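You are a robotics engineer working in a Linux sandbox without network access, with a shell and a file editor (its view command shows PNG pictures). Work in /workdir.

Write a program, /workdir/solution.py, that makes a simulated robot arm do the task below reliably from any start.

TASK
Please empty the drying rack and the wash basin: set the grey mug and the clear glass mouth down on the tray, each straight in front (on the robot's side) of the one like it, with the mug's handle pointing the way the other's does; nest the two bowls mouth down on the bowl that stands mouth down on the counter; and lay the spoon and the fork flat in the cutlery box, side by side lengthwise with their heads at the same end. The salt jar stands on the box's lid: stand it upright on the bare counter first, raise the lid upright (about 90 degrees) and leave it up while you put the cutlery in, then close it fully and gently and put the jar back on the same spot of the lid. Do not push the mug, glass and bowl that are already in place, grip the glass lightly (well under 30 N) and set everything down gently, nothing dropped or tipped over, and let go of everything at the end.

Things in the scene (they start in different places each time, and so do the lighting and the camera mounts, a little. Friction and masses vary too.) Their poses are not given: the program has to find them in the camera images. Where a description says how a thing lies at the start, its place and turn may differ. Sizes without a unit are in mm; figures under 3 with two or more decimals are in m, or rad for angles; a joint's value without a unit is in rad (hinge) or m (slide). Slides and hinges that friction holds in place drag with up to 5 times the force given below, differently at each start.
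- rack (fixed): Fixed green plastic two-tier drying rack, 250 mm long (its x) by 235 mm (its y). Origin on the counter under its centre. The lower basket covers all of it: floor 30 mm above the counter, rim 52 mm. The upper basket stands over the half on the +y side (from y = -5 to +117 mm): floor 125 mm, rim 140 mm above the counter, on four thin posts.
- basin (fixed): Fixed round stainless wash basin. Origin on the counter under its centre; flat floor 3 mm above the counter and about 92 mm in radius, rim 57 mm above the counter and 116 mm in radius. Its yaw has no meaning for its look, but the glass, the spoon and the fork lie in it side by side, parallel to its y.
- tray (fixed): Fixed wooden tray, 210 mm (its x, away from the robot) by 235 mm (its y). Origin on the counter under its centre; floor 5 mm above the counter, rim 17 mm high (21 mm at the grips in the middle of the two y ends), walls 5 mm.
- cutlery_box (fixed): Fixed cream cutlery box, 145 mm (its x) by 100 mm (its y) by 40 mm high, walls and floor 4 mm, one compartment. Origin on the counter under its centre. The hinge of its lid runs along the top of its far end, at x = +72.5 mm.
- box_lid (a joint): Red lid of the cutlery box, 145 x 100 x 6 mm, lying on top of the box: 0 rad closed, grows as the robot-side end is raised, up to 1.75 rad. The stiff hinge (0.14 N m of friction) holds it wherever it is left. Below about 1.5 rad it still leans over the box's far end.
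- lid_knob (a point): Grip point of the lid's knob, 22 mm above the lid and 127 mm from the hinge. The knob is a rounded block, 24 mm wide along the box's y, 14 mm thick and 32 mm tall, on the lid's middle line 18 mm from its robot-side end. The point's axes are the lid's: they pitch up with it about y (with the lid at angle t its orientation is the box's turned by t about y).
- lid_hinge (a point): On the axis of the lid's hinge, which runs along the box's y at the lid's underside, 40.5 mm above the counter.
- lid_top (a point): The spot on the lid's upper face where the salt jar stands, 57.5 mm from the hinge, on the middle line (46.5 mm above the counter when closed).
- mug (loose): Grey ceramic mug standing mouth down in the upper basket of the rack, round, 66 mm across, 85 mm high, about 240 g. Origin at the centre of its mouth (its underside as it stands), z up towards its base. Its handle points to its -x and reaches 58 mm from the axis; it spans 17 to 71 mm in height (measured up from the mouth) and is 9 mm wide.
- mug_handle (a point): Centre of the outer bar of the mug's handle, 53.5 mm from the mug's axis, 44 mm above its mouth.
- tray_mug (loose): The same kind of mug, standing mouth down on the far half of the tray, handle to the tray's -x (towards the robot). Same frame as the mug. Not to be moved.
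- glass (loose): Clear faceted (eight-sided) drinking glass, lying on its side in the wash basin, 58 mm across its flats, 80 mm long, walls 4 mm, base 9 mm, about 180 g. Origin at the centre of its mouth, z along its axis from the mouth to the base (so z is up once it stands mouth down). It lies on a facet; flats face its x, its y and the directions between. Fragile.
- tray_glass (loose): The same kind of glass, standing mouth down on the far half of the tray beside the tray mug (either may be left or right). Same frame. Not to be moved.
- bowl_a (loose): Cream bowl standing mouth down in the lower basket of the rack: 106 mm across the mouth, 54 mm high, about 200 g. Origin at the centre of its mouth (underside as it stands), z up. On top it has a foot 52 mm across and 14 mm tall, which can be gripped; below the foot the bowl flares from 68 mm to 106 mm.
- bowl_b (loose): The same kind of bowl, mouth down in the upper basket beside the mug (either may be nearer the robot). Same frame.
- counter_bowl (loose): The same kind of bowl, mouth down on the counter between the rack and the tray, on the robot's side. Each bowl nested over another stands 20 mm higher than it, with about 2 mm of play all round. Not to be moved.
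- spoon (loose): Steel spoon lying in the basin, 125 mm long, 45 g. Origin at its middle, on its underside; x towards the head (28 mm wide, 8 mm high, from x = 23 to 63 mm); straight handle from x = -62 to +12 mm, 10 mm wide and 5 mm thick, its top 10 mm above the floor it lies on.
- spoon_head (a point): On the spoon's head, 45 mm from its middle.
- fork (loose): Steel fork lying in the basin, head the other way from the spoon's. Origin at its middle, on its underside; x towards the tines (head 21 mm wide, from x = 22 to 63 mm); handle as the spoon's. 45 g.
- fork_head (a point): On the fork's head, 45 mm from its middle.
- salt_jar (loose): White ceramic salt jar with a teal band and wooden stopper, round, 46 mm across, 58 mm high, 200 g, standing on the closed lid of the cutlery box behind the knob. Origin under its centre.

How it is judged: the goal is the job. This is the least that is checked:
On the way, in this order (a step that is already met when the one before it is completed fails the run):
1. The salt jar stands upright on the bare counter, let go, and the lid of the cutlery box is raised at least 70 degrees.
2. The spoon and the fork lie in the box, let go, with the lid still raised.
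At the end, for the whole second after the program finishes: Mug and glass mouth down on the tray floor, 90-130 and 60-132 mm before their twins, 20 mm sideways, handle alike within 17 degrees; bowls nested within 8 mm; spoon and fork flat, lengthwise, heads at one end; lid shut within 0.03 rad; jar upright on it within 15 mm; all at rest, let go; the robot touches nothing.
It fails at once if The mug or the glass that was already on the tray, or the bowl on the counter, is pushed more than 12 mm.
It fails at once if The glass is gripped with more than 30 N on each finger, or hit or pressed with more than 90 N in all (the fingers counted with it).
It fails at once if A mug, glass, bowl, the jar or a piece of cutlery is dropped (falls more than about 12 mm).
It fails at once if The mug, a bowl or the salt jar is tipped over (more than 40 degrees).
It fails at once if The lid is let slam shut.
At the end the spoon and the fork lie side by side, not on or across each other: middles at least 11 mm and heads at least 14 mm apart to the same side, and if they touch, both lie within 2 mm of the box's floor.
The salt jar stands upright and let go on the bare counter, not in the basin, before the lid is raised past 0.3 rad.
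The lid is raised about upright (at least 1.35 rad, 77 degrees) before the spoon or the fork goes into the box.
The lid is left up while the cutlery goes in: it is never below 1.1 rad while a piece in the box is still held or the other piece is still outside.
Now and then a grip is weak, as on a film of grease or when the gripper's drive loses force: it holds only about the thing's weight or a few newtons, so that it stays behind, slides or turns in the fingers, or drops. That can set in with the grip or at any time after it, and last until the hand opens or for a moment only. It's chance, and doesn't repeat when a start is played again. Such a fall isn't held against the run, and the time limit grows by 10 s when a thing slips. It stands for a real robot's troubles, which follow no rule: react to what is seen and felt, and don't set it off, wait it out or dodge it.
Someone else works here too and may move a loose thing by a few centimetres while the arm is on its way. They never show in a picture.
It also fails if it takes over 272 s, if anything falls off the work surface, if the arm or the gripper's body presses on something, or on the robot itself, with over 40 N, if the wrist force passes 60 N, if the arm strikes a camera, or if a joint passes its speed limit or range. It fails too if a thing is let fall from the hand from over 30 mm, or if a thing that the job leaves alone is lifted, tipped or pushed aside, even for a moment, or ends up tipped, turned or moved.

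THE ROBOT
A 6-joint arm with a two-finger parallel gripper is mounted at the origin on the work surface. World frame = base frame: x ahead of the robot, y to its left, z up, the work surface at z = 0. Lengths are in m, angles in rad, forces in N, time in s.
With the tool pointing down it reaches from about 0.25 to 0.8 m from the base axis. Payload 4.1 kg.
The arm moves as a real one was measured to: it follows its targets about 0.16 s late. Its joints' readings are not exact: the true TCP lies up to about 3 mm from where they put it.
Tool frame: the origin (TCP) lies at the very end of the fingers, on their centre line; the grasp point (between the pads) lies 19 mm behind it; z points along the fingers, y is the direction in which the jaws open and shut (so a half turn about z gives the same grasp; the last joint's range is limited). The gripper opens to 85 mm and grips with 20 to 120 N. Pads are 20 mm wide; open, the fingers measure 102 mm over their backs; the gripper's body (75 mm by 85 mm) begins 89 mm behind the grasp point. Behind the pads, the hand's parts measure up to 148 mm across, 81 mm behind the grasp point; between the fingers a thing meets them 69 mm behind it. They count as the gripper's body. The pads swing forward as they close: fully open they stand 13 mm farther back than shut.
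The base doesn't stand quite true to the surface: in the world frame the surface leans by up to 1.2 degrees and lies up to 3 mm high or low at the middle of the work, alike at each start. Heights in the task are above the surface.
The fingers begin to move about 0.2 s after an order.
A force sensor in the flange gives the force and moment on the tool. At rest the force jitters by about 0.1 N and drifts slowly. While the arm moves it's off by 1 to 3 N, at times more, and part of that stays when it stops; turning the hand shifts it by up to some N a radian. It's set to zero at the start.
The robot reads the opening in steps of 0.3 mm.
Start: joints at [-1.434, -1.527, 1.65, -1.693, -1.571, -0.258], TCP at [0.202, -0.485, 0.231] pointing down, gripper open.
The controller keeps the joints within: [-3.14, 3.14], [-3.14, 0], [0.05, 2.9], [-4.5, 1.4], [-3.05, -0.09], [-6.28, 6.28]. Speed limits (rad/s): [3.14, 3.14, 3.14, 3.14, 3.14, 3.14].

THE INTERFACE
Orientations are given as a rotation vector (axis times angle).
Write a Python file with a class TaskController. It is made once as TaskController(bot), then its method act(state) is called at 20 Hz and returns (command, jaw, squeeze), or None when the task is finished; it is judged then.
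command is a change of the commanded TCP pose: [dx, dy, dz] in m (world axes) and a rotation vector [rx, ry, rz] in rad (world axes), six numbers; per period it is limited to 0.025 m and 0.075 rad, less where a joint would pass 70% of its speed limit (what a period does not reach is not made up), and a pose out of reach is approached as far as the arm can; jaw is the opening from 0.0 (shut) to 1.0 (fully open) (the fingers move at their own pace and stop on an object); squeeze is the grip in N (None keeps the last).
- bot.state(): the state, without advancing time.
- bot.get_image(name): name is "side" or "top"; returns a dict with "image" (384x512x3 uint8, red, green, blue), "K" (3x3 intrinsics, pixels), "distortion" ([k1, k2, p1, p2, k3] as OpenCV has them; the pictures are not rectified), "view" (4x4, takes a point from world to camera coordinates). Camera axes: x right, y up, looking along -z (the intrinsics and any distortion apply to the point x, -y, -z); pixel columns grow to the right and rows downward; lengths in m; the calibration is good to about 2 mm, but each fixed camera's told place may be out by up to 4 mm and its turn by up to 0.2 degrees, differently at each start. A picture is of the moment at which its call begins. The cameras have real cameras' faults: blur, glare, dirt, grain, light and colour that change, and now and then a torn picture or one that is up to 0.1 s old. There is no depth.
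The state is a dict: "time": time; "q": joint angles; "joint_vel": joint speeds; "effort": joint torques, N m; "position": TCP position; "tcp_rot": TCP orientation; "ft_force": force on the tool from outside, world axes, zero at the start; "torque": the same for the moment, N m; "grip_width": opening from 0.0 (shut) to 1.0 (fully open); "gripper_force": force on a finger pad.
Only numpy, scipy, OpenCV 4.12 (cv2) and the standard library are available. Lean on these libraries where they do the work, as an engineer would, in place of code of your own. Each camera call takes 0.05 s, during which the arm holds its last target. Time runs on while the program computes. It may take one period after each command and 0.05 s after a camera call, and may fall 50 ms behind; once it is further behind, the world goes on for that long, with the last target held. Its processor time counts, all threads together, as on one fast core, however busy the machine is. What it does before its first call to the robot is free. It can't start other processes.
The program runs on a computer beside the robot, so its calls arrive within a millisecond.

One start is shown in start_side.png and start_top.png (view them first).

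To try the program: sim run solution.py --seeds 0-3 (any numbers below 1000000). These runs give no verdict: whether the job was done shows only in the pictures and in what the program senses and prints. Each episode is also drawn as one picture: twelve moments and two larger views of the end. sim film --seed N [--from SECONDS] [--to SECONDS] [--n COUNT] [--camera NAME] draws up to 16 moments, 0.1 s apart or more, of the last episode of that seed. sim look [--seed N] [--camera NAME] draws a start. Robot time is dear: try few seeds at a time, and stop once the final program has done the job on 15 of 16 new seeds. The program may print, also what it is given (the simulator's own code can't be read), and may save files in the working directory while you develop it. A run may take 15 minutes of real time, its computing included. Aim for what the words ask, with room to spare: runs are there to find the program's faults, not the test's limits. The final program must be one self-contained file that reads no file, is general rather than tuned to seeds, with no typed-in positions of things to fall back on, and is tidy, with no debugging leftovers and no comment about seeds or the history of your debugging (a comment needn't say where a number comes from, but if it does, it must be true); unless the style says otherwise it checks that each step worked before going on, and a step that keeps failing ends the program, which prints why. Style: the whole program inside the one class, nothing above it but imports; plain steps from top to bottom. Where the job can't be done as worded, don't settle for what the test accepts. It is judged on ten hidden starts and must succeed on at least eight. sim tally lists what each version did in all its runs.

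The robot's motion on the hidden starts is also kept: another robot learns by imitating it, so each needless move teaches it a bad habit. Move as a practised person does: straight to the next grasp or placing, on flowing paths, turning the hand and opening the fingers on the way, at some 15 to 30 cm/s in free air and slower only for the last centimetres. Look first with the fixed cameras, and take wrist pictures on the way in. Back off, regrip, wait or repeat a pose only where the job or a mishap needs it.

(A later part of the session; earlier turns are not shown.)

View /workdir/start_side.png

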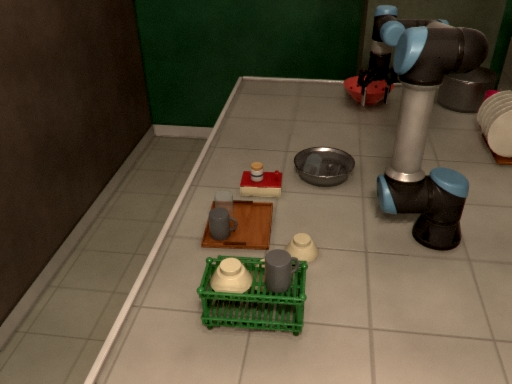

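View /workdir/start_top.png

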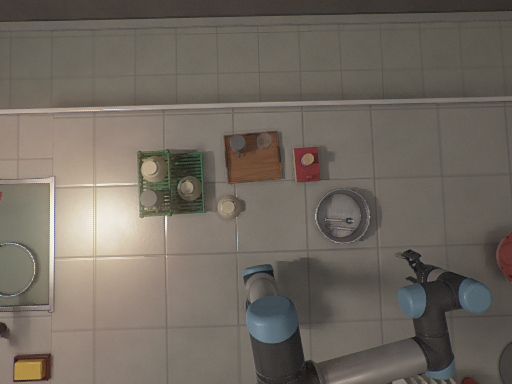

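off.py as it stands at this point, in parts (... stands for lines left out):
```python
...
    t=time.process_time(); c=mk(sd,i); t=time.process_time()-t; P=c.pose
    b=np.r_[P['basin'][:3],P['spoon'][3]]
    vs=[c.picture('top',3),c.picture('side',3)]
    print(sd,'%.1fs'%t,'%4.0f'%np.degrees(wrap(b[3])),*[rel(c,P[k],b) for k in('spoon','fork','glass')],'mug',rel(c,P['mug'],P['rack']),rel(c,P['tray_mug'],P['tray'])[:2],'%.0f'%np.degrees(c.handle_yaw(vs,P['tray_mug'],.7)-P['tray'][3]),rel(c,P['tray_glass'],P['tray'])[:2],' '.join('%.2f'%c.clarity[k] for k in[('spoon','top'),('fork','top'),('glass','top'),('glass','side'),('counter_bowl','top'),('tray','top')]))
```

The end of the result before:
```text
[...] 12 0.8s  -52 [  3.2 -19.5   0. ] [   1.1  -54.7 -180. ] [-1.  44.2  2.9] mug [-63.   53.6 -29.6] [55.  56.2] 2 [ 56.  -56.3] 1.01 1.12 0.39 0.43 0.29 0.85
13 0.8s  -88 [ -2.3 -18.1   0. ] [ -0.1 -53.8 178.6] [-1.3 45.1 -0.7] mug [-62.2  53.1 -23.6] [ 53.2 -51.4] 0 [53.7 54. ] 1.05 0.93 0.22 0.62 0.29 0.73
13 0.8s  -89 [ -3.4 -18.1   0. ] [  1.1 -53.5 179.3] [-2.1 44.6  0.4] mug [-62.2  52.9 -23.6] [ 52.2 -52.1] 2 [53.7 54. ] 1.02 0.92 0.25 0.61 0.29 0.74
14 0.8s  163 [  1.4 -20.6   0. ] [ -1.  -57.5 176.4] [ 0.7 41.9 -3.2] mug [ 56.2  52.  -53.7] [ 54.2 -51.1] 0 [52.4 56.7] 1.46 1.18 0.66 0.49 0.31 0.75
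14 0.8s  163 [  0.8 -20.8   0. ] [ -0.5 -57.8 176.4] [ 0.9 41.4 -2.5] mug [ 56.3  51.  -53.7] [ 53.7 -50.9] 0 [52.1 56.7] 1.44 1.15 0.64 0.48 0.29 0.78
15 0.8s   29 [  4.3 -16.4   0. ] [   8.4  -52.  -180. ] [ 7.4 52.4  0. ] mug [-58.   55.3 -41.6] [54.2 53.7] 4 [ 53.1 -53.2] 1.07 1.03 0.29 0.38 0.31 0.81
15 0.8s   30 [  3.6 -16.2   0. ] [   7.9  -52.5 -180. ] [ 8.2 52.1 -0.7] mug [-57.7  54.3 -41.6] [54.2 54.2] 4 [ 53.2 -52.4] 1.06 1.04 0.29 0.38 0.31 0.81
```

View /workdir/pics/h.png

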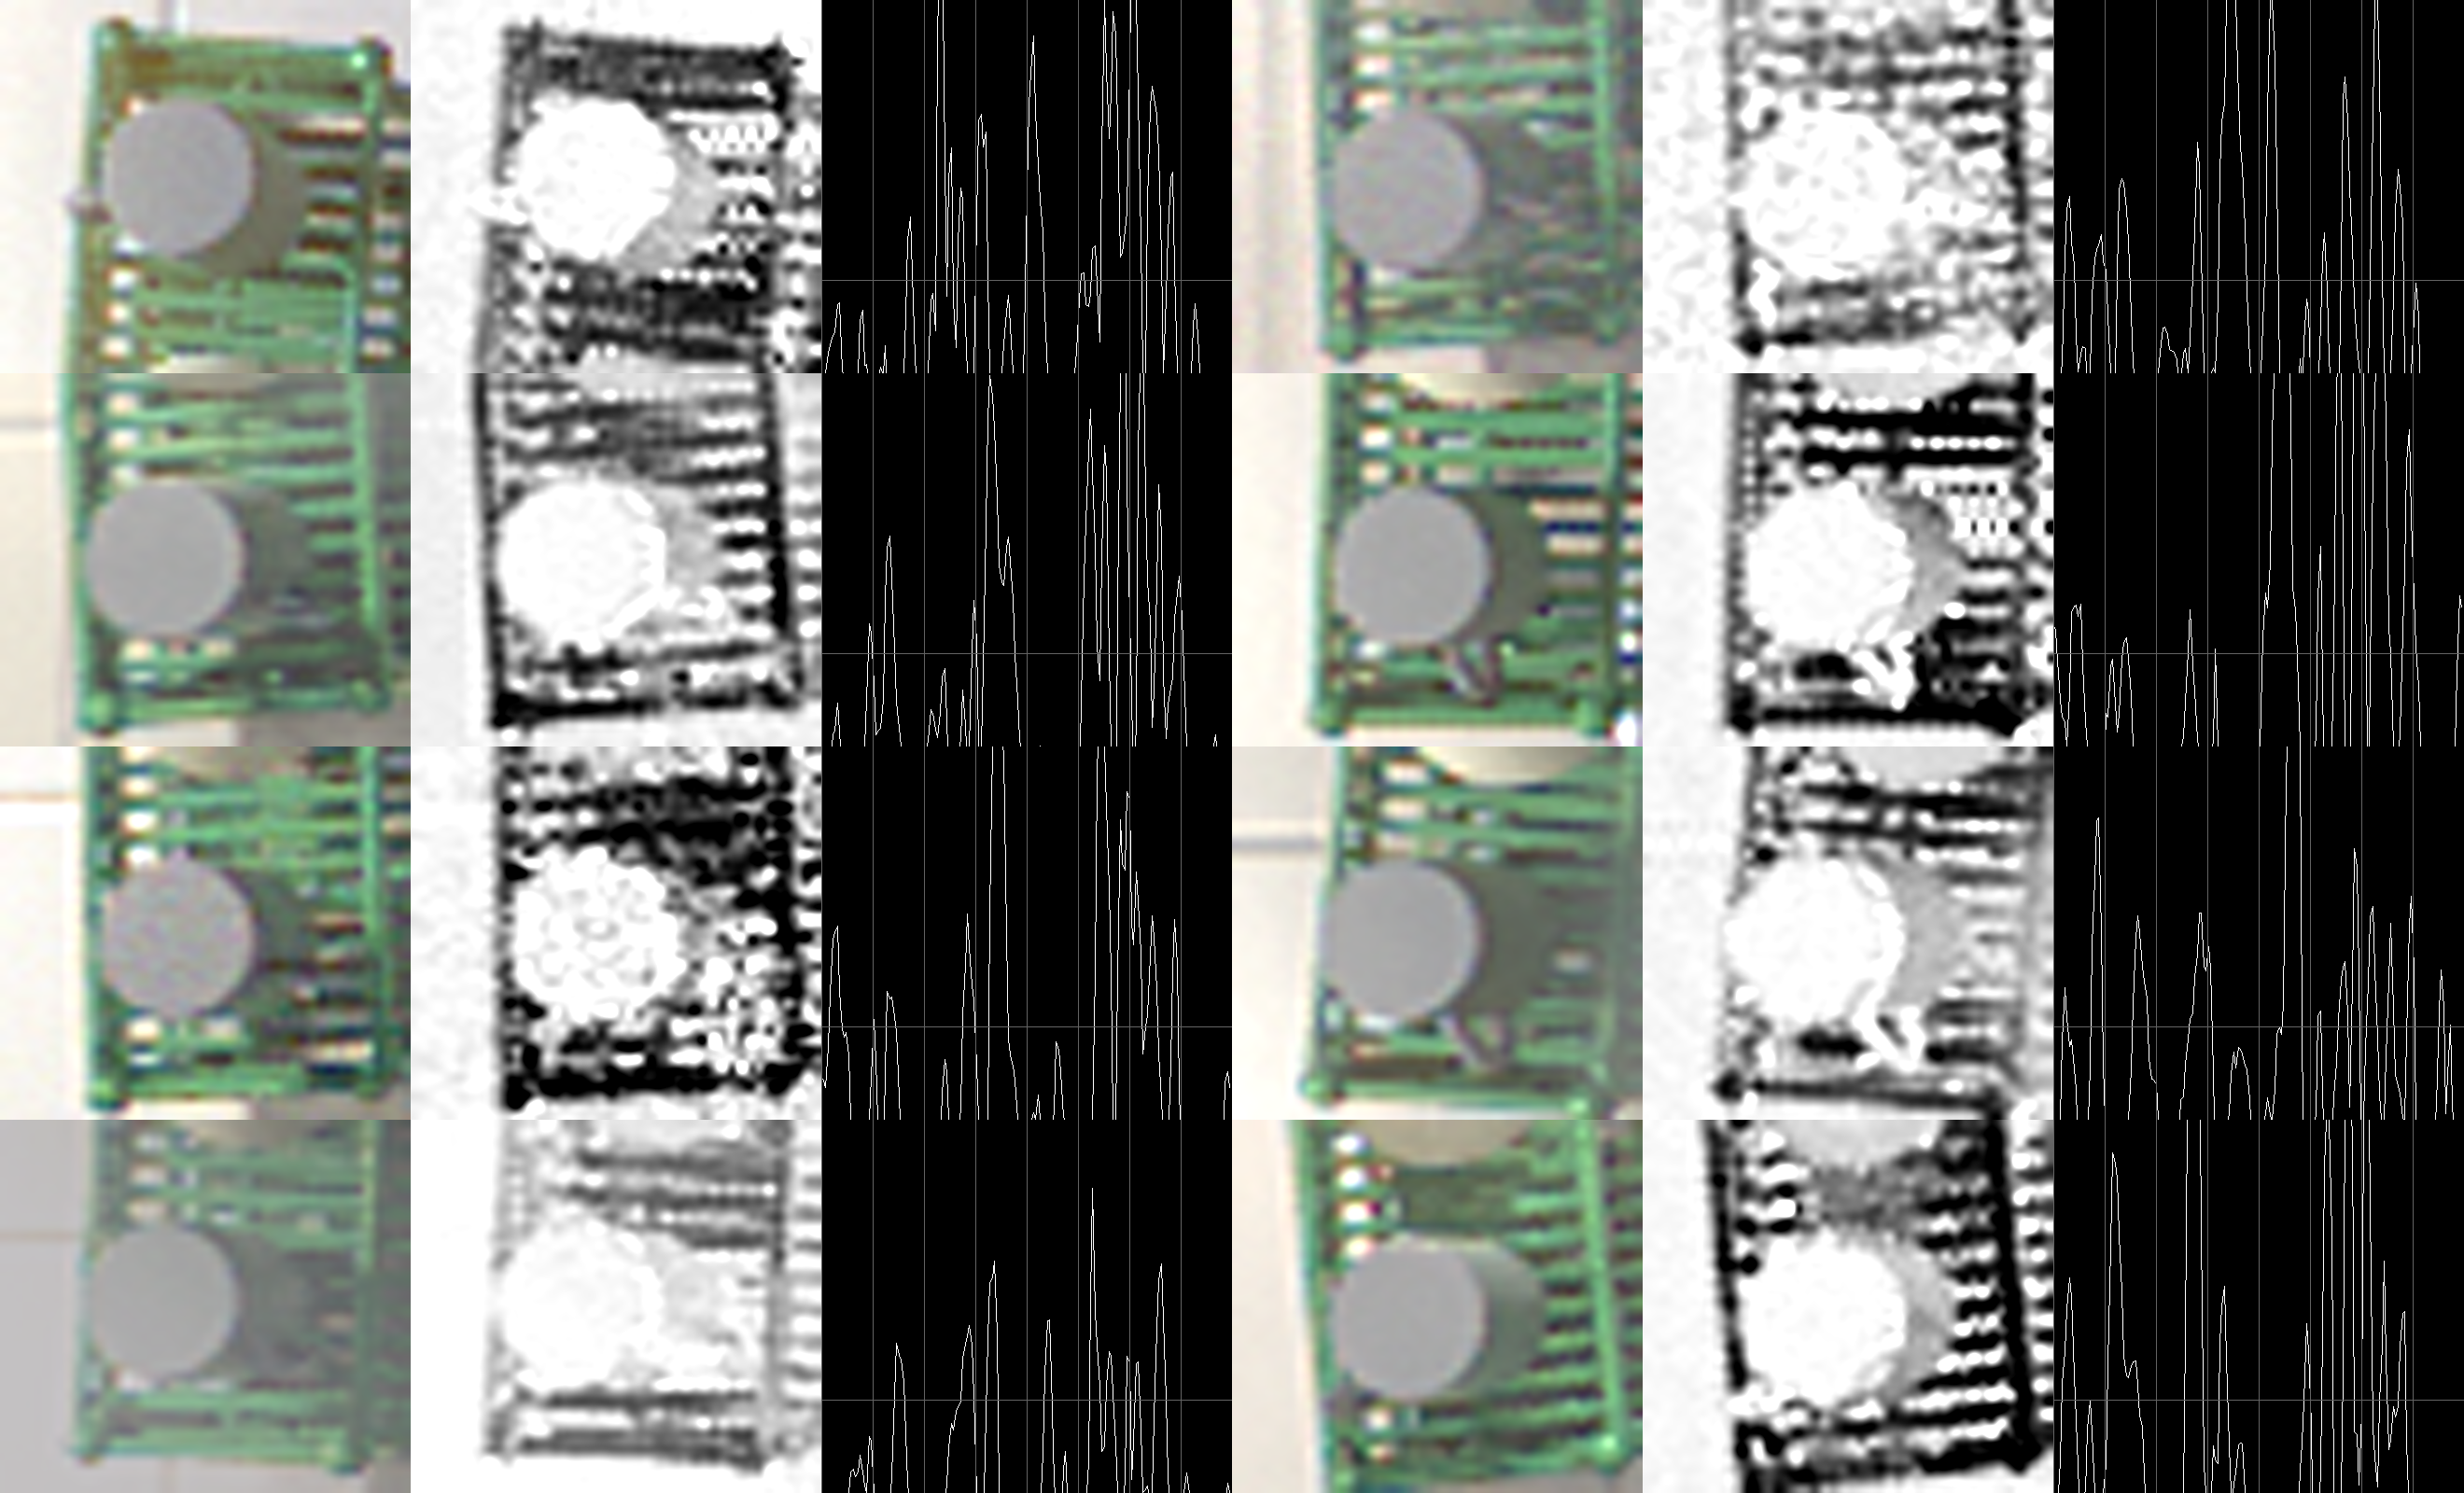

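```bash
cd /workdir; python3 - <<'E'
from ed import *
cut("    def handle_yaw(","    # ---------------------------------------------------------------- shapes",'''    def handle_yaw(self, view, mug, span):
        """The mug's yaw, within this span of its present one, at which its handle shows best."""
        arc = np.linspace(-1.35, 1.35, 15)
        bar = np.c_[-0.033 - 0.0205 * np.cos(arc) ** 0.8, 0 * arc, 0.044 + 0.0225 * np.sin(arc)]
        centre = self.fit([view], "mug", mug, 0.003, step=0.003)[0]
        body = cv2.convexHull(self.pixels(view, self.placed(self.ring(33, 0, 85), centre)))
        inside = cv2.fillConvexPoly(np.zeros(view["clear"].shape, np.uint8), body.round().astype(np.int32), 1)
        grey = np.median(view["colour"][(inside & view["clear"]) > 0], axis=0)
        eye = -np.linalg.solve(view["matrix"][:, :3], view["matrix"][:, 3]) - centre[:3]
        half = 0.0045 * view["focal"] / self.depth(view, mug[:3])
        yaws = mug[3] + np.arange(-span, span, 0.035)
        scores, hidden = [], []
        for yaw in yaws:
            line = self.pixels(view, self.placed(bar, np.r_[centre[:3], yaw]))
            normals = np.gradient(line, axis=0)[:, ::-1] * np.float32([-1, 1])
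            normals /= np.linalg.norm(normals, axis=1, keepdims=True) + 1e-6
            sharp = sum(self.edges(view, np.float32([line - half * n]), n, (0, -0.5, 0.5))[0] for n in (normals, -normals))
            tone = np.log((cv2.remap(view["colour"], line[None], None, cv2.INTER_LINEAR)[0] + 20) / (grey + 20))
            alike = np.exp(-(tone.std(axis=1) / 0.09) ** 2 - (tone.mean(axis=1) / 0.6) ** 4)
            beside = np.array([cv2.pointPolygonTest(body, tuple(p), True) for p in line]) / -half
            in_front = (beside < -2) & (eye[:2] @ [np.cos(yaw), np.sin(yaw)] < 0)
            scores.append((alike * (sharp + 0.5) - 0.4)[beside > 1].sum() + sharp[in_front].sum())
            hidden.append((beside > 1).sum() + in_front.sum() < 4)
        best = np.convolve(scores, [1, 2, 3, 2, 1], "same").argmax()
        self.hs = (yaws, np.array(scores))
        return np.arctan2(eye[1], eye[0]) - 0.3 if hidden[best] else yaws[best]

''')
rep(('self.handle_yaw(both, pose["mug"], np.pi)','self.handle_yaw(side, pose["mug"], np.pi)'),
('(ring(92, 3, sides=64), -1), (ring(85, 3, sides=64), 0.6), (ring(99, 3, sides=64), 0.4)','*((ring(r, 14, sides=64), w) for r, w in ((85, 0.6), (92, -1), (99, 0.4)))'),
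('(self.gap(p, spoon, 0.1, 0) > 0.04) &','(np.abs(self.gap(p, spoon, 0.1, 0) - 0.062) < 0.004) &'))
cut("        self.held = None","    # ---------------------------------------------------------------- seeing",'''        self.held = None
        self.stood = {}
        self.lid = 0.0
        self.opening, self.squeeze = 0.085, 20
        self.speed = 0.0
        self.last_glance = 0.0
        self.forces = deque(maxlen=12)
        self.state = self.hand = self.target = None
        self.steps = self.job()

    def act(self, state):
        self.state = state
        self.hand = self.LEAN.apply(state["position"] - self.ORIGIN, inverse=True) + self.shift
        self.forces.append(np.array(state["ft_force"]))
        try:
            return next(self.steps, None)
        except self.GiveUp as reason:
            print(f"Stopped: {reason}.")
            return None

    # --------------------------------------------------------------- the job

    def job(self):
        heading = Rotation.from_rotvec(self.state["tcp_rot"]).apply([1, 0, 0])
        self.target = np.r_[self.hand, np.arctan2(heading[1], heading[0]), 0.0]
        self.turned = Rotation.from_rotvec(self.state["tcp_rot"])
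        self.survey()
        jar_home = self.pose["jar"].copy()

        yield from self.insist("set the glass on the tray", self.move_glass)
        yield from self.insist("stand the jar on the counter", self.move_jar, None)
        yield from self.insist("raise the lid", self.swing_lid, 1.6)
        yield from self.insist("lay the spoon in the box", self.move_cutlery, "spoon")
        yield from self.insist("lay the fork in the box", self.move_cutlery, "fork")
        yield from self.insist("close the lid", self.swing_lid, 0.0)
        yield from self.insist("put the jar back", self.move_jar, jar_home)
        yield from self.insist("set the mug on the tray", self.move_mug)
        yield from self.insist("nest the lower basket's bowl", self.move_bowl, "bowl_a", "counter_bowl")
        yield from self.insist("nest the upper basket's bowl", self.move_bowl, "bowl_b", "bowl_a")
        yield from self.follow([self.target + [0, 0, 0.03, 0, 0]])
        print("Done.")

    def insist(self, what, step, *details):
        for _ in range(4):
            try:
                return (yield from step(*details))
            except self.Mishap as reason:
                print(f"{self.state['time']:.1f} s, trying to {what}: {reason}.")
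                yield from self.recover(reason.args[1])
        raise self.GiveUp(f"could not {what} in four tries")

    def recover(self, name):
        raise self.GiveUp("todo")
        yield

    def move_glass(self):
        """Grips the lying glass with the hand leaning towards its base, and swings it upright on the way."""
        lean = np.radians(35)
        yaw = self.nearest(self.pose["glass"][3])
        way = np.sign(np.cos(yaw - self.pose["glass"][3]))
        # The fingertips go a little past the centre of mass, which lies towards the base.
        along, up = 0.009 - 0.016 * np.sin(lean), -0.016 * np.cos(lean)
        yield from self.pick("glass", lambda: np.r_[self.at(self.pose["glass"], along, 0, 0.029 + up)[:3], yaw, way * lean])

        # Pointing ahead and to the left keeps the wrist clear of the robot's base and of the rack.
        facing = np.radians(35)
        turn = self.wrap(facing - self.pose["glass"][3])

        def spot():
            return np.r_[self.before("tray_glass", 0.105)[:3], facing]

        yield from self.put("glass", spot, (-up, 0, 0.04 + along), yaw + turn, way * (lean - np.pi / 2), doubt=0.007)
        self.confirm("set_glass", 0.012)

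    def move_jar(self, home):
        """Takes the jar to its spot on the lid or, with none given, to a free spot on the counter."""
        yaw = self.nearest(self.pose["box"][3] + np.pi / 2)
        yield from self.pick("jar", lambda: np.r_[self.pose["jar"][:3] + [0, 0, 0.022], yaw, 0])
        spot = self.free_spot() if home is None else home
        yield from self.put("jar", lambda: spot, (0, 0, 0.022), yaw)
        self.confirm("jar", 0.011)

    def swing_lid(self, goal):
        """Leads the knob round the hinge with a light grip, in which it can pivot."""
        box = self.pose["box"]
        yaw = self.nearest(box[3])

        def knob(angle):
            return np.r_[self.placed(self.on_lid(np.array([-0.127, 0, 0.030]), angle), box) - [0, 0, 0.012], yaw, 0]

        yield from self.travel(lambda: knob(self.lid), opening=0.05)
        yield from self.grip("lid")
        start = self.lid
        ticks = int(abs(goal - start) / 0.55 / self.PERIOD) + 5
        give, rest = np.zeros(5), np.mean(list(self.forces)[-12:-8], axis=0)
        for share in (1 - np.cos(np.linspace(0, np.pi, ticks)[1:])) / 2:
            self.lid = start + (max(goal, 0.025) - start) * share
            ahead = self.placed(np.array([np.sin(self.lid + 0.23), 0, np.cos(self.lid + 0.23)]), box) - box[:3]
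            strain = self.forces[-1] - rest
            strain -= ahead * (strain @ ahead)
            give[:3] += 2e-5 * (strain - np.clip(strain, -3, 3))
            yield self.command(knob(self.lid) + give)
            self.check_grip()
        if goal == 0:
            yield from self.pause(0.1)
            yield from self.touch_down(knob(0)[2] + give[2], 0.002, 4.0)
        yield from self.release(0.04)
        self.lid = self.lid_angle()
        if abs(self.lid - goal) > 0.1:
            raise self.Mishap(f"the lid stands at {self.lid:.2f} rad", "lid")

    def move_cutlery(self, name):
        """The spoon goes in whichever way round is nearer; the fork goes beside it the same way round."""
        box = self.pose["box"]
        yield from self.pick(name, lambda: np.r_[self.at(self.pose[name], -0.002, 0, 0.002)[:3],
                                                 self.nearest(self.pose[name][3]), 0])
        if name == "spoon":
            turn = self.wrap(2 * (box[3] - self.pose[name][3])) / 2
            spot = self.at(box, 0, 0.0135, 0.004)
        else:
            turn = self.wrap(self.pose["spoon"][3] - self.pose[name][3])
            spot = self.at(box, 0, -0.0145, 0.004)
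        spot[3] = self.pose[name][3] + turn
        yield from self.put(name, lambda: spot, (-0.002, 0, 0.002), self.target[3] + turn)

    def move_mug(self):
        """Grips the mug across its handle's direction."""
        yield from self.pick("mug", lambda: np.r_[self.pose["mug"][:3] + [0, 0, 0.046], self.nearest(self.pose["mug"][3]), 0])
        turn = self.wrap(self.pose["tray_mug"][3] - self.pose["mug"][3])
        yield from self.put("mug", lambda: self.before("tray_mug", 0.106), (0, 0, 0.046), self.target[3] + turn)
        self.confirm("mug", 0.012)

    def move_bowl(self, name, under):
        """Grips the foot with the jaws along the rack, which keeps the hand clear of the upper basket."""
        yaw = self.nearest(self.pose["rack"][3] + np.pi / 2)
        yield from self.pick(name, lambda: np.r_[self.pose[name][:3] + [0, 0, 0.039], yaw, 0])
        yield from self.put(name, lambda: self.pose[under] + [0, 0, 0.02, 0], (0, 0, 0.039), yaw, doubt=0.003, watch=under)
        self.confirm(name, 0.01)

    def before(self, twin, distance):
        return self.at(np.r_[self.pose[twin][:3], self.pose["tray"][3]], -distance, 0, 0)

    def free_spot(self):
        """The nearest roomy piece of bare counter on the robot's side of the box."""
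        box = self.pose["box"]
        spots = self.placed(self.grid(np.arange(-0.28, 0, 0.01), np.arange(0, 0.3, 0.01), [0]), box)
        room = np.min([self.gap(spots, pose, *halves) - radius for pose, halves, radius, _ in self.obstacles()], axis=0)
        return np.r_[spots[(self.gap(spots, box) - 10 * np.minimum(room, 0.075)).argmin()], 0]

    # ------------------------------------------------------- pick and place

    def pick(self, name, grasp):
        width, margin, _, _ = self.GRIPS[name]
        yield from self.travel(grasp, opening=width + margin, watch=name)
        yield from self.grip(name)

    def put(self, name, spot, hold, yaw, tilt=0.0, doubt=0.0015, watch=None):
        """Carries the thing to its spot, lowers it until it is felt to stand, and lets go."""
        def goal():
            return np.r_[self.at(spot(), *hold)[:3] + [0, 0, doubt + 0.012], yaw, tilt]

        yield from self.travel(goal, hang=0.056 if tilt else hold[2], watch=watch, end_speed=0.04)
        if name == "mug":
            mug = np.r_[self.hand - hold, spot()[3]]
            askew = self.handle_yaw(self.picture("side"), mug, 1.0) - mug[3]
            self.note("askew", np.degrees(askew))
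            if abs(askew) > 0.09:
                yield from self.follow([self.target - [0, 0, 0, askew, 0]])
        level = spot()[2] + hold[2]
        touched = yield from self.touch_down(level, doubt, 2.5)
        self.note(name, "touched", touched, (self.hand[2] - level) * 1000, self.forces[-1] - self.forces[0])
        name = "set_glass" if name == "glass" else name
        self.pose.pop("glass", None)
        self.pose[name] = spot().copy()
        if name in ("set_glass", "jar", "mug"):
            self.stood[name] = np.array([-np.sin(self.target[3]), np.cos(self.target[3]), 0])
        yield from self.release(0.045)

    def grip(self, name):
        width, _, _, self.squeeze = self.GRIPS[name]
        travel = self.opening - width
        self.opening = 0.0
        yield from self.pause(0.4 + travel / 0.15)
        self.held = name
        self.stood.pop(name, None)
        self.note(name, "grip", self.state["grip_width"] * 85, self.state["gripper_force"], self.forces[-1] - self.forces[-8])
        self.check_grip()

    def check_grip(self):
        if self.held and abs(0.085 * self.state["grip_width"] - self.GRIPS[self.held][0]) > 0.006:
            raise self.Mishap("it is not in the fingers", self.held)

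    def release(self, back):
        """Opens the fingers a little and draws them straight back."""
        width, _, margin, _ = self.GRIPS[self.held]
        self.held, self.opening = None, width + margin
        yield from self.pause(0.3)
        yield from self.follow([self.target - np.r_[back * self.attitude(self.target).apply([0, 0, 1]), 0, 0]], 0.12)

    def touch_down(self, level, doubt, push):
        """Lowers the hand, creeping where the touch is due, until it is pushed back this hard."""
        while self.target[2] > level - doubt - 0.004:
            speed = np.clip(5 * (self.target[2] - level - doubt), 0.006, 0.04)
            yield self.command(self.target - [0, 0, speed * self.PERIOD, 0, 0])
            if self.forces[-1][2] - np.median(list(self.forces)[:-2], axis=0)[2] > push:
                yield self.command(np.r_[self.target[:2], self.hand[2], self.target[3:]])
                self.speed = 0.0
                return True
        return False

    # ---------------------------------------------------------------- moving

    def travel(self, goal, hang=0.0, opening=None, watch=None, end_speed=0.0):
        """Goes over whatever is in the way and down to the goal, changing course if the watched thing moves."""
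        while not (yield from self.follow(self.route(goal(), hang), end_speed, watch, opening, landing=True)):
            pass

    def route(self, goal, hang):
        """Corners of the lowest path that clears everything, leaving and arriving along the fingers."""
        start = self.target
        shares = np.linspace(0, 1, 40)
        track = start[:3] + shares[:, None] * (goal - start)[:3]
        need = np.zeros(len(shares))
        for pose, halves, radius, height in self.obstacles():
            gap = self.gap(track, pose, *halves) - radius
            # What merely stands beside either end of the path need not be cleared.
            if gap.min() < max(min(gap[0], gap[-1]) - 0.005, 0.01):
                need = np.maximum(need, np.where(gap < 0.08, height + hang + 0.03, 0))
        need[0], need[-1] = max(need[0], start[2] + (0.04 if self.held else 0)), max(need[-1], goal[2] + 0.04)
        slopes = np.linspace(-0.2, 0.2, 41)
        lows = (need - slopes[:, None] * shares).max(axis=1)
        best = (2 * lows + slopes + 0.1 * np.abs(slopes)).argmin()
        up, down = start.copy(), goal.copy()
        up[2] = lows[best]
        back = np.array([0, 0, 1.0]) if self.held else self.attitude(goal).apply([0, 0, -1])
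        down[:3] += back * (lows[best] + slopes[best] - goal[2]) / back[2]
        return [up, down, goal]

    def obstacles(self):
        """What stands on the counter, as rounded blocks: (pose, half sizes, radius, height)."""
        pose = self.pose
        blocks = [(pose["rack"], (0.125, 0.118), 0, 0.055), (self.at(pose["rack"], 0, 0.056, 0), (0.125, 0.061), 0, 0.15),
                  (pose["tray"], (0.105, 0.118), 0, 0.021), (pose["basin"], (0, 0), 0.116, 0.057),
                  (pose["box"], (0.073, 0.05), 0, 0.047)]
        for point in ([-0.127, 0, 0.038], [-0.145, 0, 0]):
            edge = self.at(pose["box"], *self.on_lid(np.array(point), self.lid))
            blocks.append((edge, (0, 0.04), 0.01, edge[2]))
        return blocks + [(pose[name], (0, 0), radius, pose[name][2] + height)
                         for name, (radius, height) in self.SIZES.items() if name in pose and name != self.held]

    def follow(self, corners, end_speed=0.0, watch=None, opening=None, landing=False):
        """Runs through the corners, rounding them. Returns False at once if the watched thing has moved."""
        scale = np.array([1, 1, 1, 0.22, 0.22])
        knots = [self.target * scale]
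        for corner in corners:
            if np.linalg.norm(corner * scale - knots[-1]) > 1e-5:
                knots.append(corner * scale)
        path, u = [knots[0]], np.linspace(0, 1, 15)[:, None]
        for a, b, c in zip(knots, knots[1:], knots[2:]):
            a, c = (b + (p - b) * self.rounding(p - b) for p in (a, c))
            path.extend((1 - u) ** 2 * a + 2 * u * (1 - u) * b + u ** 2 * c)
        path = np.array(path + [knots[-1]])
        run = np.r_[0, np.cumsum(np.linalg.norm(np.diff(path, axis=0), axis=1))]

        gone, lapse = 0.0, self.PERIOD
        while gone < run[-1]:
            left = run[-1] - gone
            limit = min(0.28, np.sqrt(end_speed ** 2 + 1.0 * left))
            if landing:
                limit = min(limit, max(end_speed, 0.015) + 3.5 * left)
            self.speed = min(limit, self.speed + 0.5 * lapse)
            gone += min(self.speed * lapse, 0.024)
            yield self.command(np.array([np.interp(gone, run, axis) for axis in path.T]) / scale)
            self.check_grip()
            if opening and gone > min(0.02, run[-1] / 4):
                self.opening = opening
            lapse = self.PERIOD
            if landing and left > 0.03 and self.state["time"] > self.last_glance + 0.3:
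                if self.glance(watch):
                    return False
                lapse += min(self.bot.state()["time"] - self.state["time"], self.PERIOD)
        self.speed = end_speed
        return True

    @staticmethod
    def rounding(leg):
        """The share of a leg that a corner may take up; less of it where the leg is steep."""
        length = np.linalg.norm(leg)
        return min(0.5, (0.04 if abs(leg[2]) > 0.75 * length else 0.09) / length)

    def pause(self, seconds):
        self.speed = 0.0
        for _ in range(round(seconds / self.PERIOD)):
            yield self.command(self.target)

    def command(self, goal):
        """One period's order towards this hand pose, within what the controller takes."""
        step = goal - self.target
        step /= max(1, np.linalg.norm(step[:3]) / 0.0245, np.linalg.norm(step[3:]) / 0.072)
        self.target = self.target + step
        before, self.turned = self.turned, self.LEAN * self.attitude(self.target)
        return np.r_[self.LEAN.apply(step[:3]), (self.turned * before.inv()).as_rotvec()], self.opening / 0.085, self.squeeze

    @staticmethod
    def attitude(hand):
        return Rotation.from_euler("ZYX", [hand[3], hand[4], np.pi])

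    def nearest(self, yaw):
        """Of the hand's yaws that give this grasp, the nearest that leaves the wrist room to turn on."""
        yaws = self.wrap(yaw) + np.pi * np.arange(-2, 3)
        yaws = yaws[np.abs(yaws + 0.4) < 2.4]
        return yaws[np.abs(yaws - self.target[3]).argmin()]

    @staticmethod
    def wrap(angle):
        return (angle + np.pi) % (2 * np.pi) - np.pi

    def note(self, *a):
        pass

    # -------------------------------------------------------------- checking

    def glance(self, name):
        """A look on the way. Returns whether the named thing has moved."""
        if not name and not self.stood:
            return False
        self.last_glance = self.state["time"]
        for other in list(self.stood):
            if self.in_sight("top", other) > 0.97:
                self.calibrate(other)
                return False
        cameras = [c for c in ("top", "side") if name and self.in_sight(c, name) > 0.8
                   and (c == "top" or name not in ("spoon", "fork", "bowl_a"))]
        if not cameras:
            return False
        camera = max(cameras, key=lambda c: self.clarity[name, c] * (1.5 if c == "top" else 1))
        cutlery = name in ("spoon", "fork")
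        for count in (1, 3):
            view = self.picture(camera, count)
            here = self.fit([view], name, self.pose[name], 0, step=0.002 if cutlery else 0.004)[1]
            found, score = self.fit([view], name, self.pose[name], 0.048, allowed=lambda p: self.vacant(p, name))
            self.note("   glance", name, camera, (found - self.pose[name])[:2] * 1000, here, score, self.clarity[name, camera], "dist", np.linalg.norm(self.hand - self.pose[name][:3]))
            if score < 0.6 * self.clarity[name, camera] or here > 0.75 * score:
                return False
        self.pose[name] = self.fit([view], name, found, 0.004, turn=0.2 if cutlery or name == "glass" else 0)[0]
        print(f"{self.state['time']:.1f} s: the {name} has moved.")
        return True

    def vacant(self, points, name):
        """Where the named thing could be without being mistaken for its like."""
        free = np.ones(len(points), bool)
        for group, apart in ((("spoon", "fork"), 0.012), (("mug", "tray_mug", "tray_glass", "set_glass"), 0.05)):
            for other in group:
                if name in group and other != name and other in self.pose:
                    free &= self.gap(points, self.pose[other], 0.05 * (apart < 0.02), 0) > apart
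        return free

    def in_sight(self, camera, name):
        """The share of a thing's outline that the arm does not hide from this camera."""
        view = self.views[camera]
        radius, height = self.SIZES.get(name, (0, 0))
        rim = self.ring(1000 * radius, 0, 1000 * height) if radius else self.grid(np.linspace(-0.075, 0.07, 16), (-0.012, 0.012), [0])
        spots = self.pixels(view, self.placed(rim, self.pose[name]))
        return cv2.remap(self.unhidden(view, self.state), spots[None], None, cv2.INTER_NEAREST).mean()

    def calibrate(self, name):
        """A thing just set down stands, along the jaw axis, where the hand was: that ties the cameras to the arm."""
        axis = self.stood.pop(name)
        found, score = self.fit([self.picture("top")], name, self.pose[name], 0.016)
        error = (found - self.pose[name])[:3] @ axis
        self.note("calib", name, (found - self.pose[name])[:2] * 1000, axis, error * 1000, score)
        if abs(error) < 0.008:
            gain = self.doubt @ axis / (axis @ self.doubt @ axis + 1)
            self.doubt -= np.outer(gain, axis @ self.doubt) - 0.2 * np.eye(3)
            self.shift += gain * error
            self.target[:3] += gain * error
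            self.pose[name] = found

    def confirm(self, name, tolerance):
        view = self.picture("side")
        found, score = self.fit([view], name, self.pose[name], 0.02)
        self.note("confirm", name, (found - self.pose[name])[:2] * 1000, score, self.in_sight("side", name))

    def lid_angle(self):
        view = self.picture("side")
        slab = self.grid((-0.145, 0), (-0.05, 0.05), (0, 0.006))
        angles = np.arange(-0.04, 1.76, 0.02)
        scores = []
        for angle in angles:
            points, normals = self.outline(view, [self.placed(self.on_lid(slab, angle), self.pose["box"])])
            scores.append(self.edges(view, points[None], normals, self.shapes["box"][1]).mean())
        self.note("lid", angles[np.argmax(scores)], max(scores))
        return max(angles[np.argmax(scores)], 0)

''')
rep(("import cv2\n","from collections import deque\n\nimport cv2\n"),
('''0.0068])
''','''0.0068])
    # Width in the fingers, extra opening to take it and to let it go, and squeeze.
    GRIPS = {"glass": (0.058, 0.018, 0.016, 20), "jar": (0.046, 0.022, 0.016, 25), "lid": (0.024, 0.026, 0.016, 20),
             "spoon": (0.01, 0.016, 0.007, 40), "fork": (0.01, 0.016, 0.007, 40), "mug": (0.066, 0.019, 0.016, 25),
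             "bowl_a": (0.052, 0.024, 0.016, 25), "bowl_b": (0.052, 0.024, 0.016, 25)}
    # Radius and height.
    SIZES = {"glass": (0.045, 0.058), "set_glass": (0.031, 0.08), "tray_glass": (0.031, 0.08), "jar": (0.023, 0.058),
             "mug": (0.035, 0.085), "tray_mug": (0.035, 0.085),
             "bowl_a": (0.053, 0.054), "bowl_b": (0.053, 0.054), "counter_bowl": (0.053, 0.054)}

    class Mishap(Exception):
        """A step went wrong and may be tried again."""

    class GiveUp(Exception):
        """The job cannot be finished."""
'''),
("        self.lens = {}\n","        self.lens, self.views = {}, {}\n        self.doubt = 8 * np.eye(3)\n"),
('''            "tray_glass": ([ring(31.4, 0, 80, sides=8)], (-0.5, 0, 1)),
''','''            "tray_glass": glass, "set_glass": glass,
'''),
("        handle = *stripe","        glass = [ring(31.4, 0, 80, sides=8)], (-0.5, 0, 1)\n        handle = *stripe"),
('''    def at(self''','''    @staticmethod
    def on_lid(points, angle):
        """Takes points on the lid, measured from its hinge, to the box's frame."""
        return Rotation.from_rotvec([0, angle, 0]).apply(points) + [0.0725, 0, 0.0405]

    def at(self'''))
cut("\n        clear = np.ones(colour.shape",'        view["slopes"]','''        self.views[name] = view
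        view["clear"] = self.unhidden(view, state)
        gain = cv2.merge([view["clear"]] * 3) / (cv2.blur(colour, (13, 13)) + 20)
''')
rep(('''    def limbs(''','''    def unhidden(self, view, state):
        """A mask that is 0 where the arm shows in this camera."""
        clear = np.ones(view["colour"].shape[:2], np.uint8)
        for a, b, radius in self.limbs(state):
            ends = self.pixels(view, np.array([a, b])).round().astype(int)
            width = 2 * radius * view["focal"] / min(self.depth(view, a), self.depth(view, b))
            cv2.line(clear, tuple(ends[0]), tuple(ends[1]), 0, int(width) + 1)
        return clear

    def limbs('''))
rep(("c.handle_yaw(vs,","c.handle_yaw(vs[1],"),f='off.py')
E
cat > dbg_tail.py <<'E'


import pickle, time, os
np.set_printoptions(precision=1, suppress=True, linewidth=200)
Base = TaskController
class Rec:
    def __init__(s, bot): s.bot = bot; s.shots = []
    def state(s): return s.bot.state()
    def get_image(s, n):
        st = s.bot.state(); im = s.bot.get_image(n); pickle.dump(('im', n, st, im), s.f); return im
class TaskController(Base):
    def __init__(s, bot):
        s.rec = Rec(bot); n = 'runs/%d.pkl' % (time.time_ns() // 1000 % 10**11); print('LOG', n); s.rec.f = open(n, 'wb')
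        super().__init__(s.rec)
    def note(s, *a):
        print('%.1f' % s.state['time'], *[('%.2f' % x if isinstance(x, (float, np.floating)) else x) for x in a])
    def act(s, st):
        r = super().act(st)
        pickle.dump(('st', st, dict(hand=s.hand, target=s.target.copy(), held=s.held, opening=s.opening, lid=s.lid, pose=s.pose, bias=s.bias, shift=s.shift)), s.rec.f); s.rec.f.flush()
        return r
E
cat > go.sh <<'E'
#!/bin/bash
# run the program with logging; keeps runs/sN.pkl and runs/sN.txt
cd /workdir; mkdir -p runs; cat solution.py dbg_tail.py > dbg.py
sim run dbg.py --seeds $1 > out.txt
python3 - <<'P'
import re,os
t=open('out.txt').read()
for b in re.split(r'(?m)^(?=seed \d+:)',t):
    m=re.match(r'seed (\d+):',b); l=re.search(r'LOG (\S+)',b)
    if m: open(f'runs/s{m[1]}.txt','w').write(b)
    if m and l: os.rename(l[1],f'runs/s{m[1]}.pkl')
P
E
chmod +x go.sh; OPENBLAS_NUM_THREADS=1 python3 off.py | sed 's/\(.\{12\}\).*\] \(\[[^]]*\] mug\)/\1 \2/'
```

```text
0 0.8s  172  [-1.5 35.6  2.9] mug [-59.2  55.3  30.6] [54.5 55.2] -2 [ 52.1 -58.3] 1.41 1.06 0.23 0.58 0.34 0.74
0 0.9s  172  [-1.5 35.4  2.9] mug [-59.4  54.8  30.6] [54.8 55.2] -2 [ 52.1 -58.3] 1.42 1.06 0.24 0.57 0.34 0.74
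1 0.8s   57  [-0.9 38.   0.7] mug [ -56.4   53.6 -103.8] [ 55.5 -54.8] 85 [51.5 55.2] 1.08 1.15 0.49 0.47 0.31 0.86
1 0.8s   57  [-1.3 38.1  0.7] mug [ -56.4   53.8 -103.8] [ 55.5 -54.8] 85 [51.5 55. ] 1.07 1.14 0.49 0.45 0.31 0.86
2 0.8s  -33  [ 0.5 41.5 -1.4] mug [-62.2  53.7 -23.6] [ 53.2 -52.2] -2 [54.  57.3] 1.19 1.12 0.63 0.61 0.30 0.77
2 0.9s  -33  [ 0.5 41.1 -1.4] mug [-61.9  53.5 -21.6] [ 53.5 -52. ] -6 [54.  57.5] 1.18 1.12 0.62 0.64 0.30 0.77
3 0.8s  -72  [-1.9 45.1  1.4] mug [-61.4  52.1 -63.7] [ 53.1 -53.5] 0 [54.6 56.6] 1.11 1.21 0.46 0.73 0.30 0.83
3 0.8s  -72  [-2.6 45.4  1.4] mug [-62.1  51.3 -63.7] [ 52.9 -53.5] 0 [54.4 56.6] 1.04 1.12 0.46 0.72 0.31 0.84
4 0.8s  -39  [ 3.8 40.3 -0.7] mug [ 59.4  55.  -73.7] [53.3 59.5] 2 [ 51.6 -50.8] 1.17 1.15 0.60 0.75 0.29 0.90
4 0.8s  -39  [ 3.1 40.7 -1.4] mug [ 58.2  58.4 -73.7] [52.8 58.7] 4 [ 52.  -51.5] 1.17 1.14 0.60 0.75 0.30 0.89
5 0.9s  -78  [-2.2 42.9  2.9] mug [-61.9  52.9 -83.7] [53.  55.2] -4 [ 52.8 -55.6] 1.34 0.98 0.51 0.83 0.35 0.81
5 0.9s  -78  [-3.2 43.1  2.9] mug [-61.7  52.9 -83.7] [53.  55.4] -4 [ 52.8 -55.3] 1.34 1.00 0.52 0.83 0.35 0.81
6 0.9s   35  [-7.8 40.6 -0. ] mug [  58.3   54.  -105.8] [51.2 54.4] 2 [ 54.6 -56.8] 1.17 1.27 0.40 0.52 0.30 0.87
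6 0.9s   36  [-7.8 40.5 -1.1] mug [  58.7   53.2 -105.8] [51.  54.2] 2 [ 54.6 -57.3] 1.18 1.26 0.44 0.51 0.32 0.87
7 0.8s -153  [ 1.8 45.3 -3.2] mug [-60.8  54.5  22.5] [53.6 58.4] 4 [ 51.3 -56.4] 1.34 1.03 0.49 0.72 0.38 0.83
7 0.9s -153  [ 1.1 45.6 -2.1] mug [-60.8  54.5  22.5] [54.1 58.2] 4 [ 51.8 -56.4] 1.33 1.01 0.48 0.71 0.38 0.83
8 0.9s   44  [ 1.7 41.7  1.8] mug [55.9 56.1 18.5] [ 56.7 -57.9] 2 [52.7 55.9] 1.26 0.96 0.34 0.52 0.36 0.83
8 0.8s   44  [ 1.2 41.6  2.5] mug [55.6 55.6 18.5] [ 56.7 -58.4] 2 [53.  55.6] 1.27 0.96 0.34 0.53 0.37 0.85
9 0.8s -122  [-1.3 45.3  2.5] mug [-62.   55.8 -71.7] [ 52.8 -52.7] 6 [53.6 56.3] 1.03 0.86 0.50 0.42 0.31 0.84
9 0.8s -120  [-0.6 45.1  0.4] mug [-61.3  55.5 -67.7] [ 54.4 -51.1] -4 [52.2 55.9] 1.15 0.88 0.50 0.44 0.29 0.83
10 0.8s -143 [-3.4 42.   0. ] mug [-61.8  54.  -25.6] [52.2 57.3] 8 [ 53.4 -53.4] 1.45 1.27 0.38 0.80 0.33 0.90
10 0.8s -143 [-2.1 43.2  0. ] mug [-62.1  52.8 -25.6] [52.2 57.1] 4 [ 53.4 -52.6] 1.44 1.25 0.38 0.83 0.34 0.91
11 0.8s  -62 [-1.2 43.   3.9] mug [ 61.1  54.1 -13.6] [52.5 59. ] -4 [ 53.8 -51. ] 1.13 1.25 0.43 0.49 0.38 0.95
11 0.8s  -62 [-1.3 43.3  3.9] mug [ 61.2  53.4 -13.6] [53.  58.5] -4 [ 53.  -51.8] 1.12 1.27 0.43 0.50 0.38 0.93
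12 0.8s  -52 [-0.  42.1  1.8] mug [-61.9  53.4 -61.7] [55.  56.5] 0 [ 56.3 -55.8] 1.02 1.12 0.38 0.51 0.33 0.89
12 0.8s  -52 [-0.2 42.3  2.9] mug [-63.   53.6 -63.7] [55.  56.2] 0 [ 56.  -56.3] 1.01 1.12 0.39 0.46 0.29 0.85
13 0.8s  -88 [ 3.2 44.2 -0.4] mug [-62.2  53.1 -79.7] [ 53.2 -51.4] 4 [53.7 54. ] 1.05 0.93 0.22 0.61 0.29 0.73
13 0.8s  -89 [ 2.7 43.5  0.4] mug [-62.2  52.9 -81.7] [ 52.2 -52.1] 2 [53.7 54. ] 1.02 0.92 0.25 0.59 0.29 0.74
14 0.8s  163 [ 0.6 45.  -3.9] mug [ 56.2  52.  -63.7] [ 54.2 -51.1] 4 [52.4 56.7] 1.46 1.18 0.66 0.49 0.31 0.75
14 0.8s  163 [-0.2 44.8 -2.5] mug [ 56.3  51.  -63.7] [ 53.7 -50.9] 4 [52.1 56.7] 1.44 1.15 0.64 0.48 0.29 0.78
15 0.8s   30 [ 3.7 46.4 -0.4] mug [-58.   55.3 -39.6] [54.2 53.7] 83 [ 53.1 -53.2] 1.07 1.03 0.29 0.39 0.31 0.81
15 0.8s   30 [ 4.9 46.3  1.4] mug [-57.7  54.3 -39.6] [54.2 54.2] 83 [ 53.2 -52.4] 1.06 1.04 0.27 0.39 0.31 0.81
```

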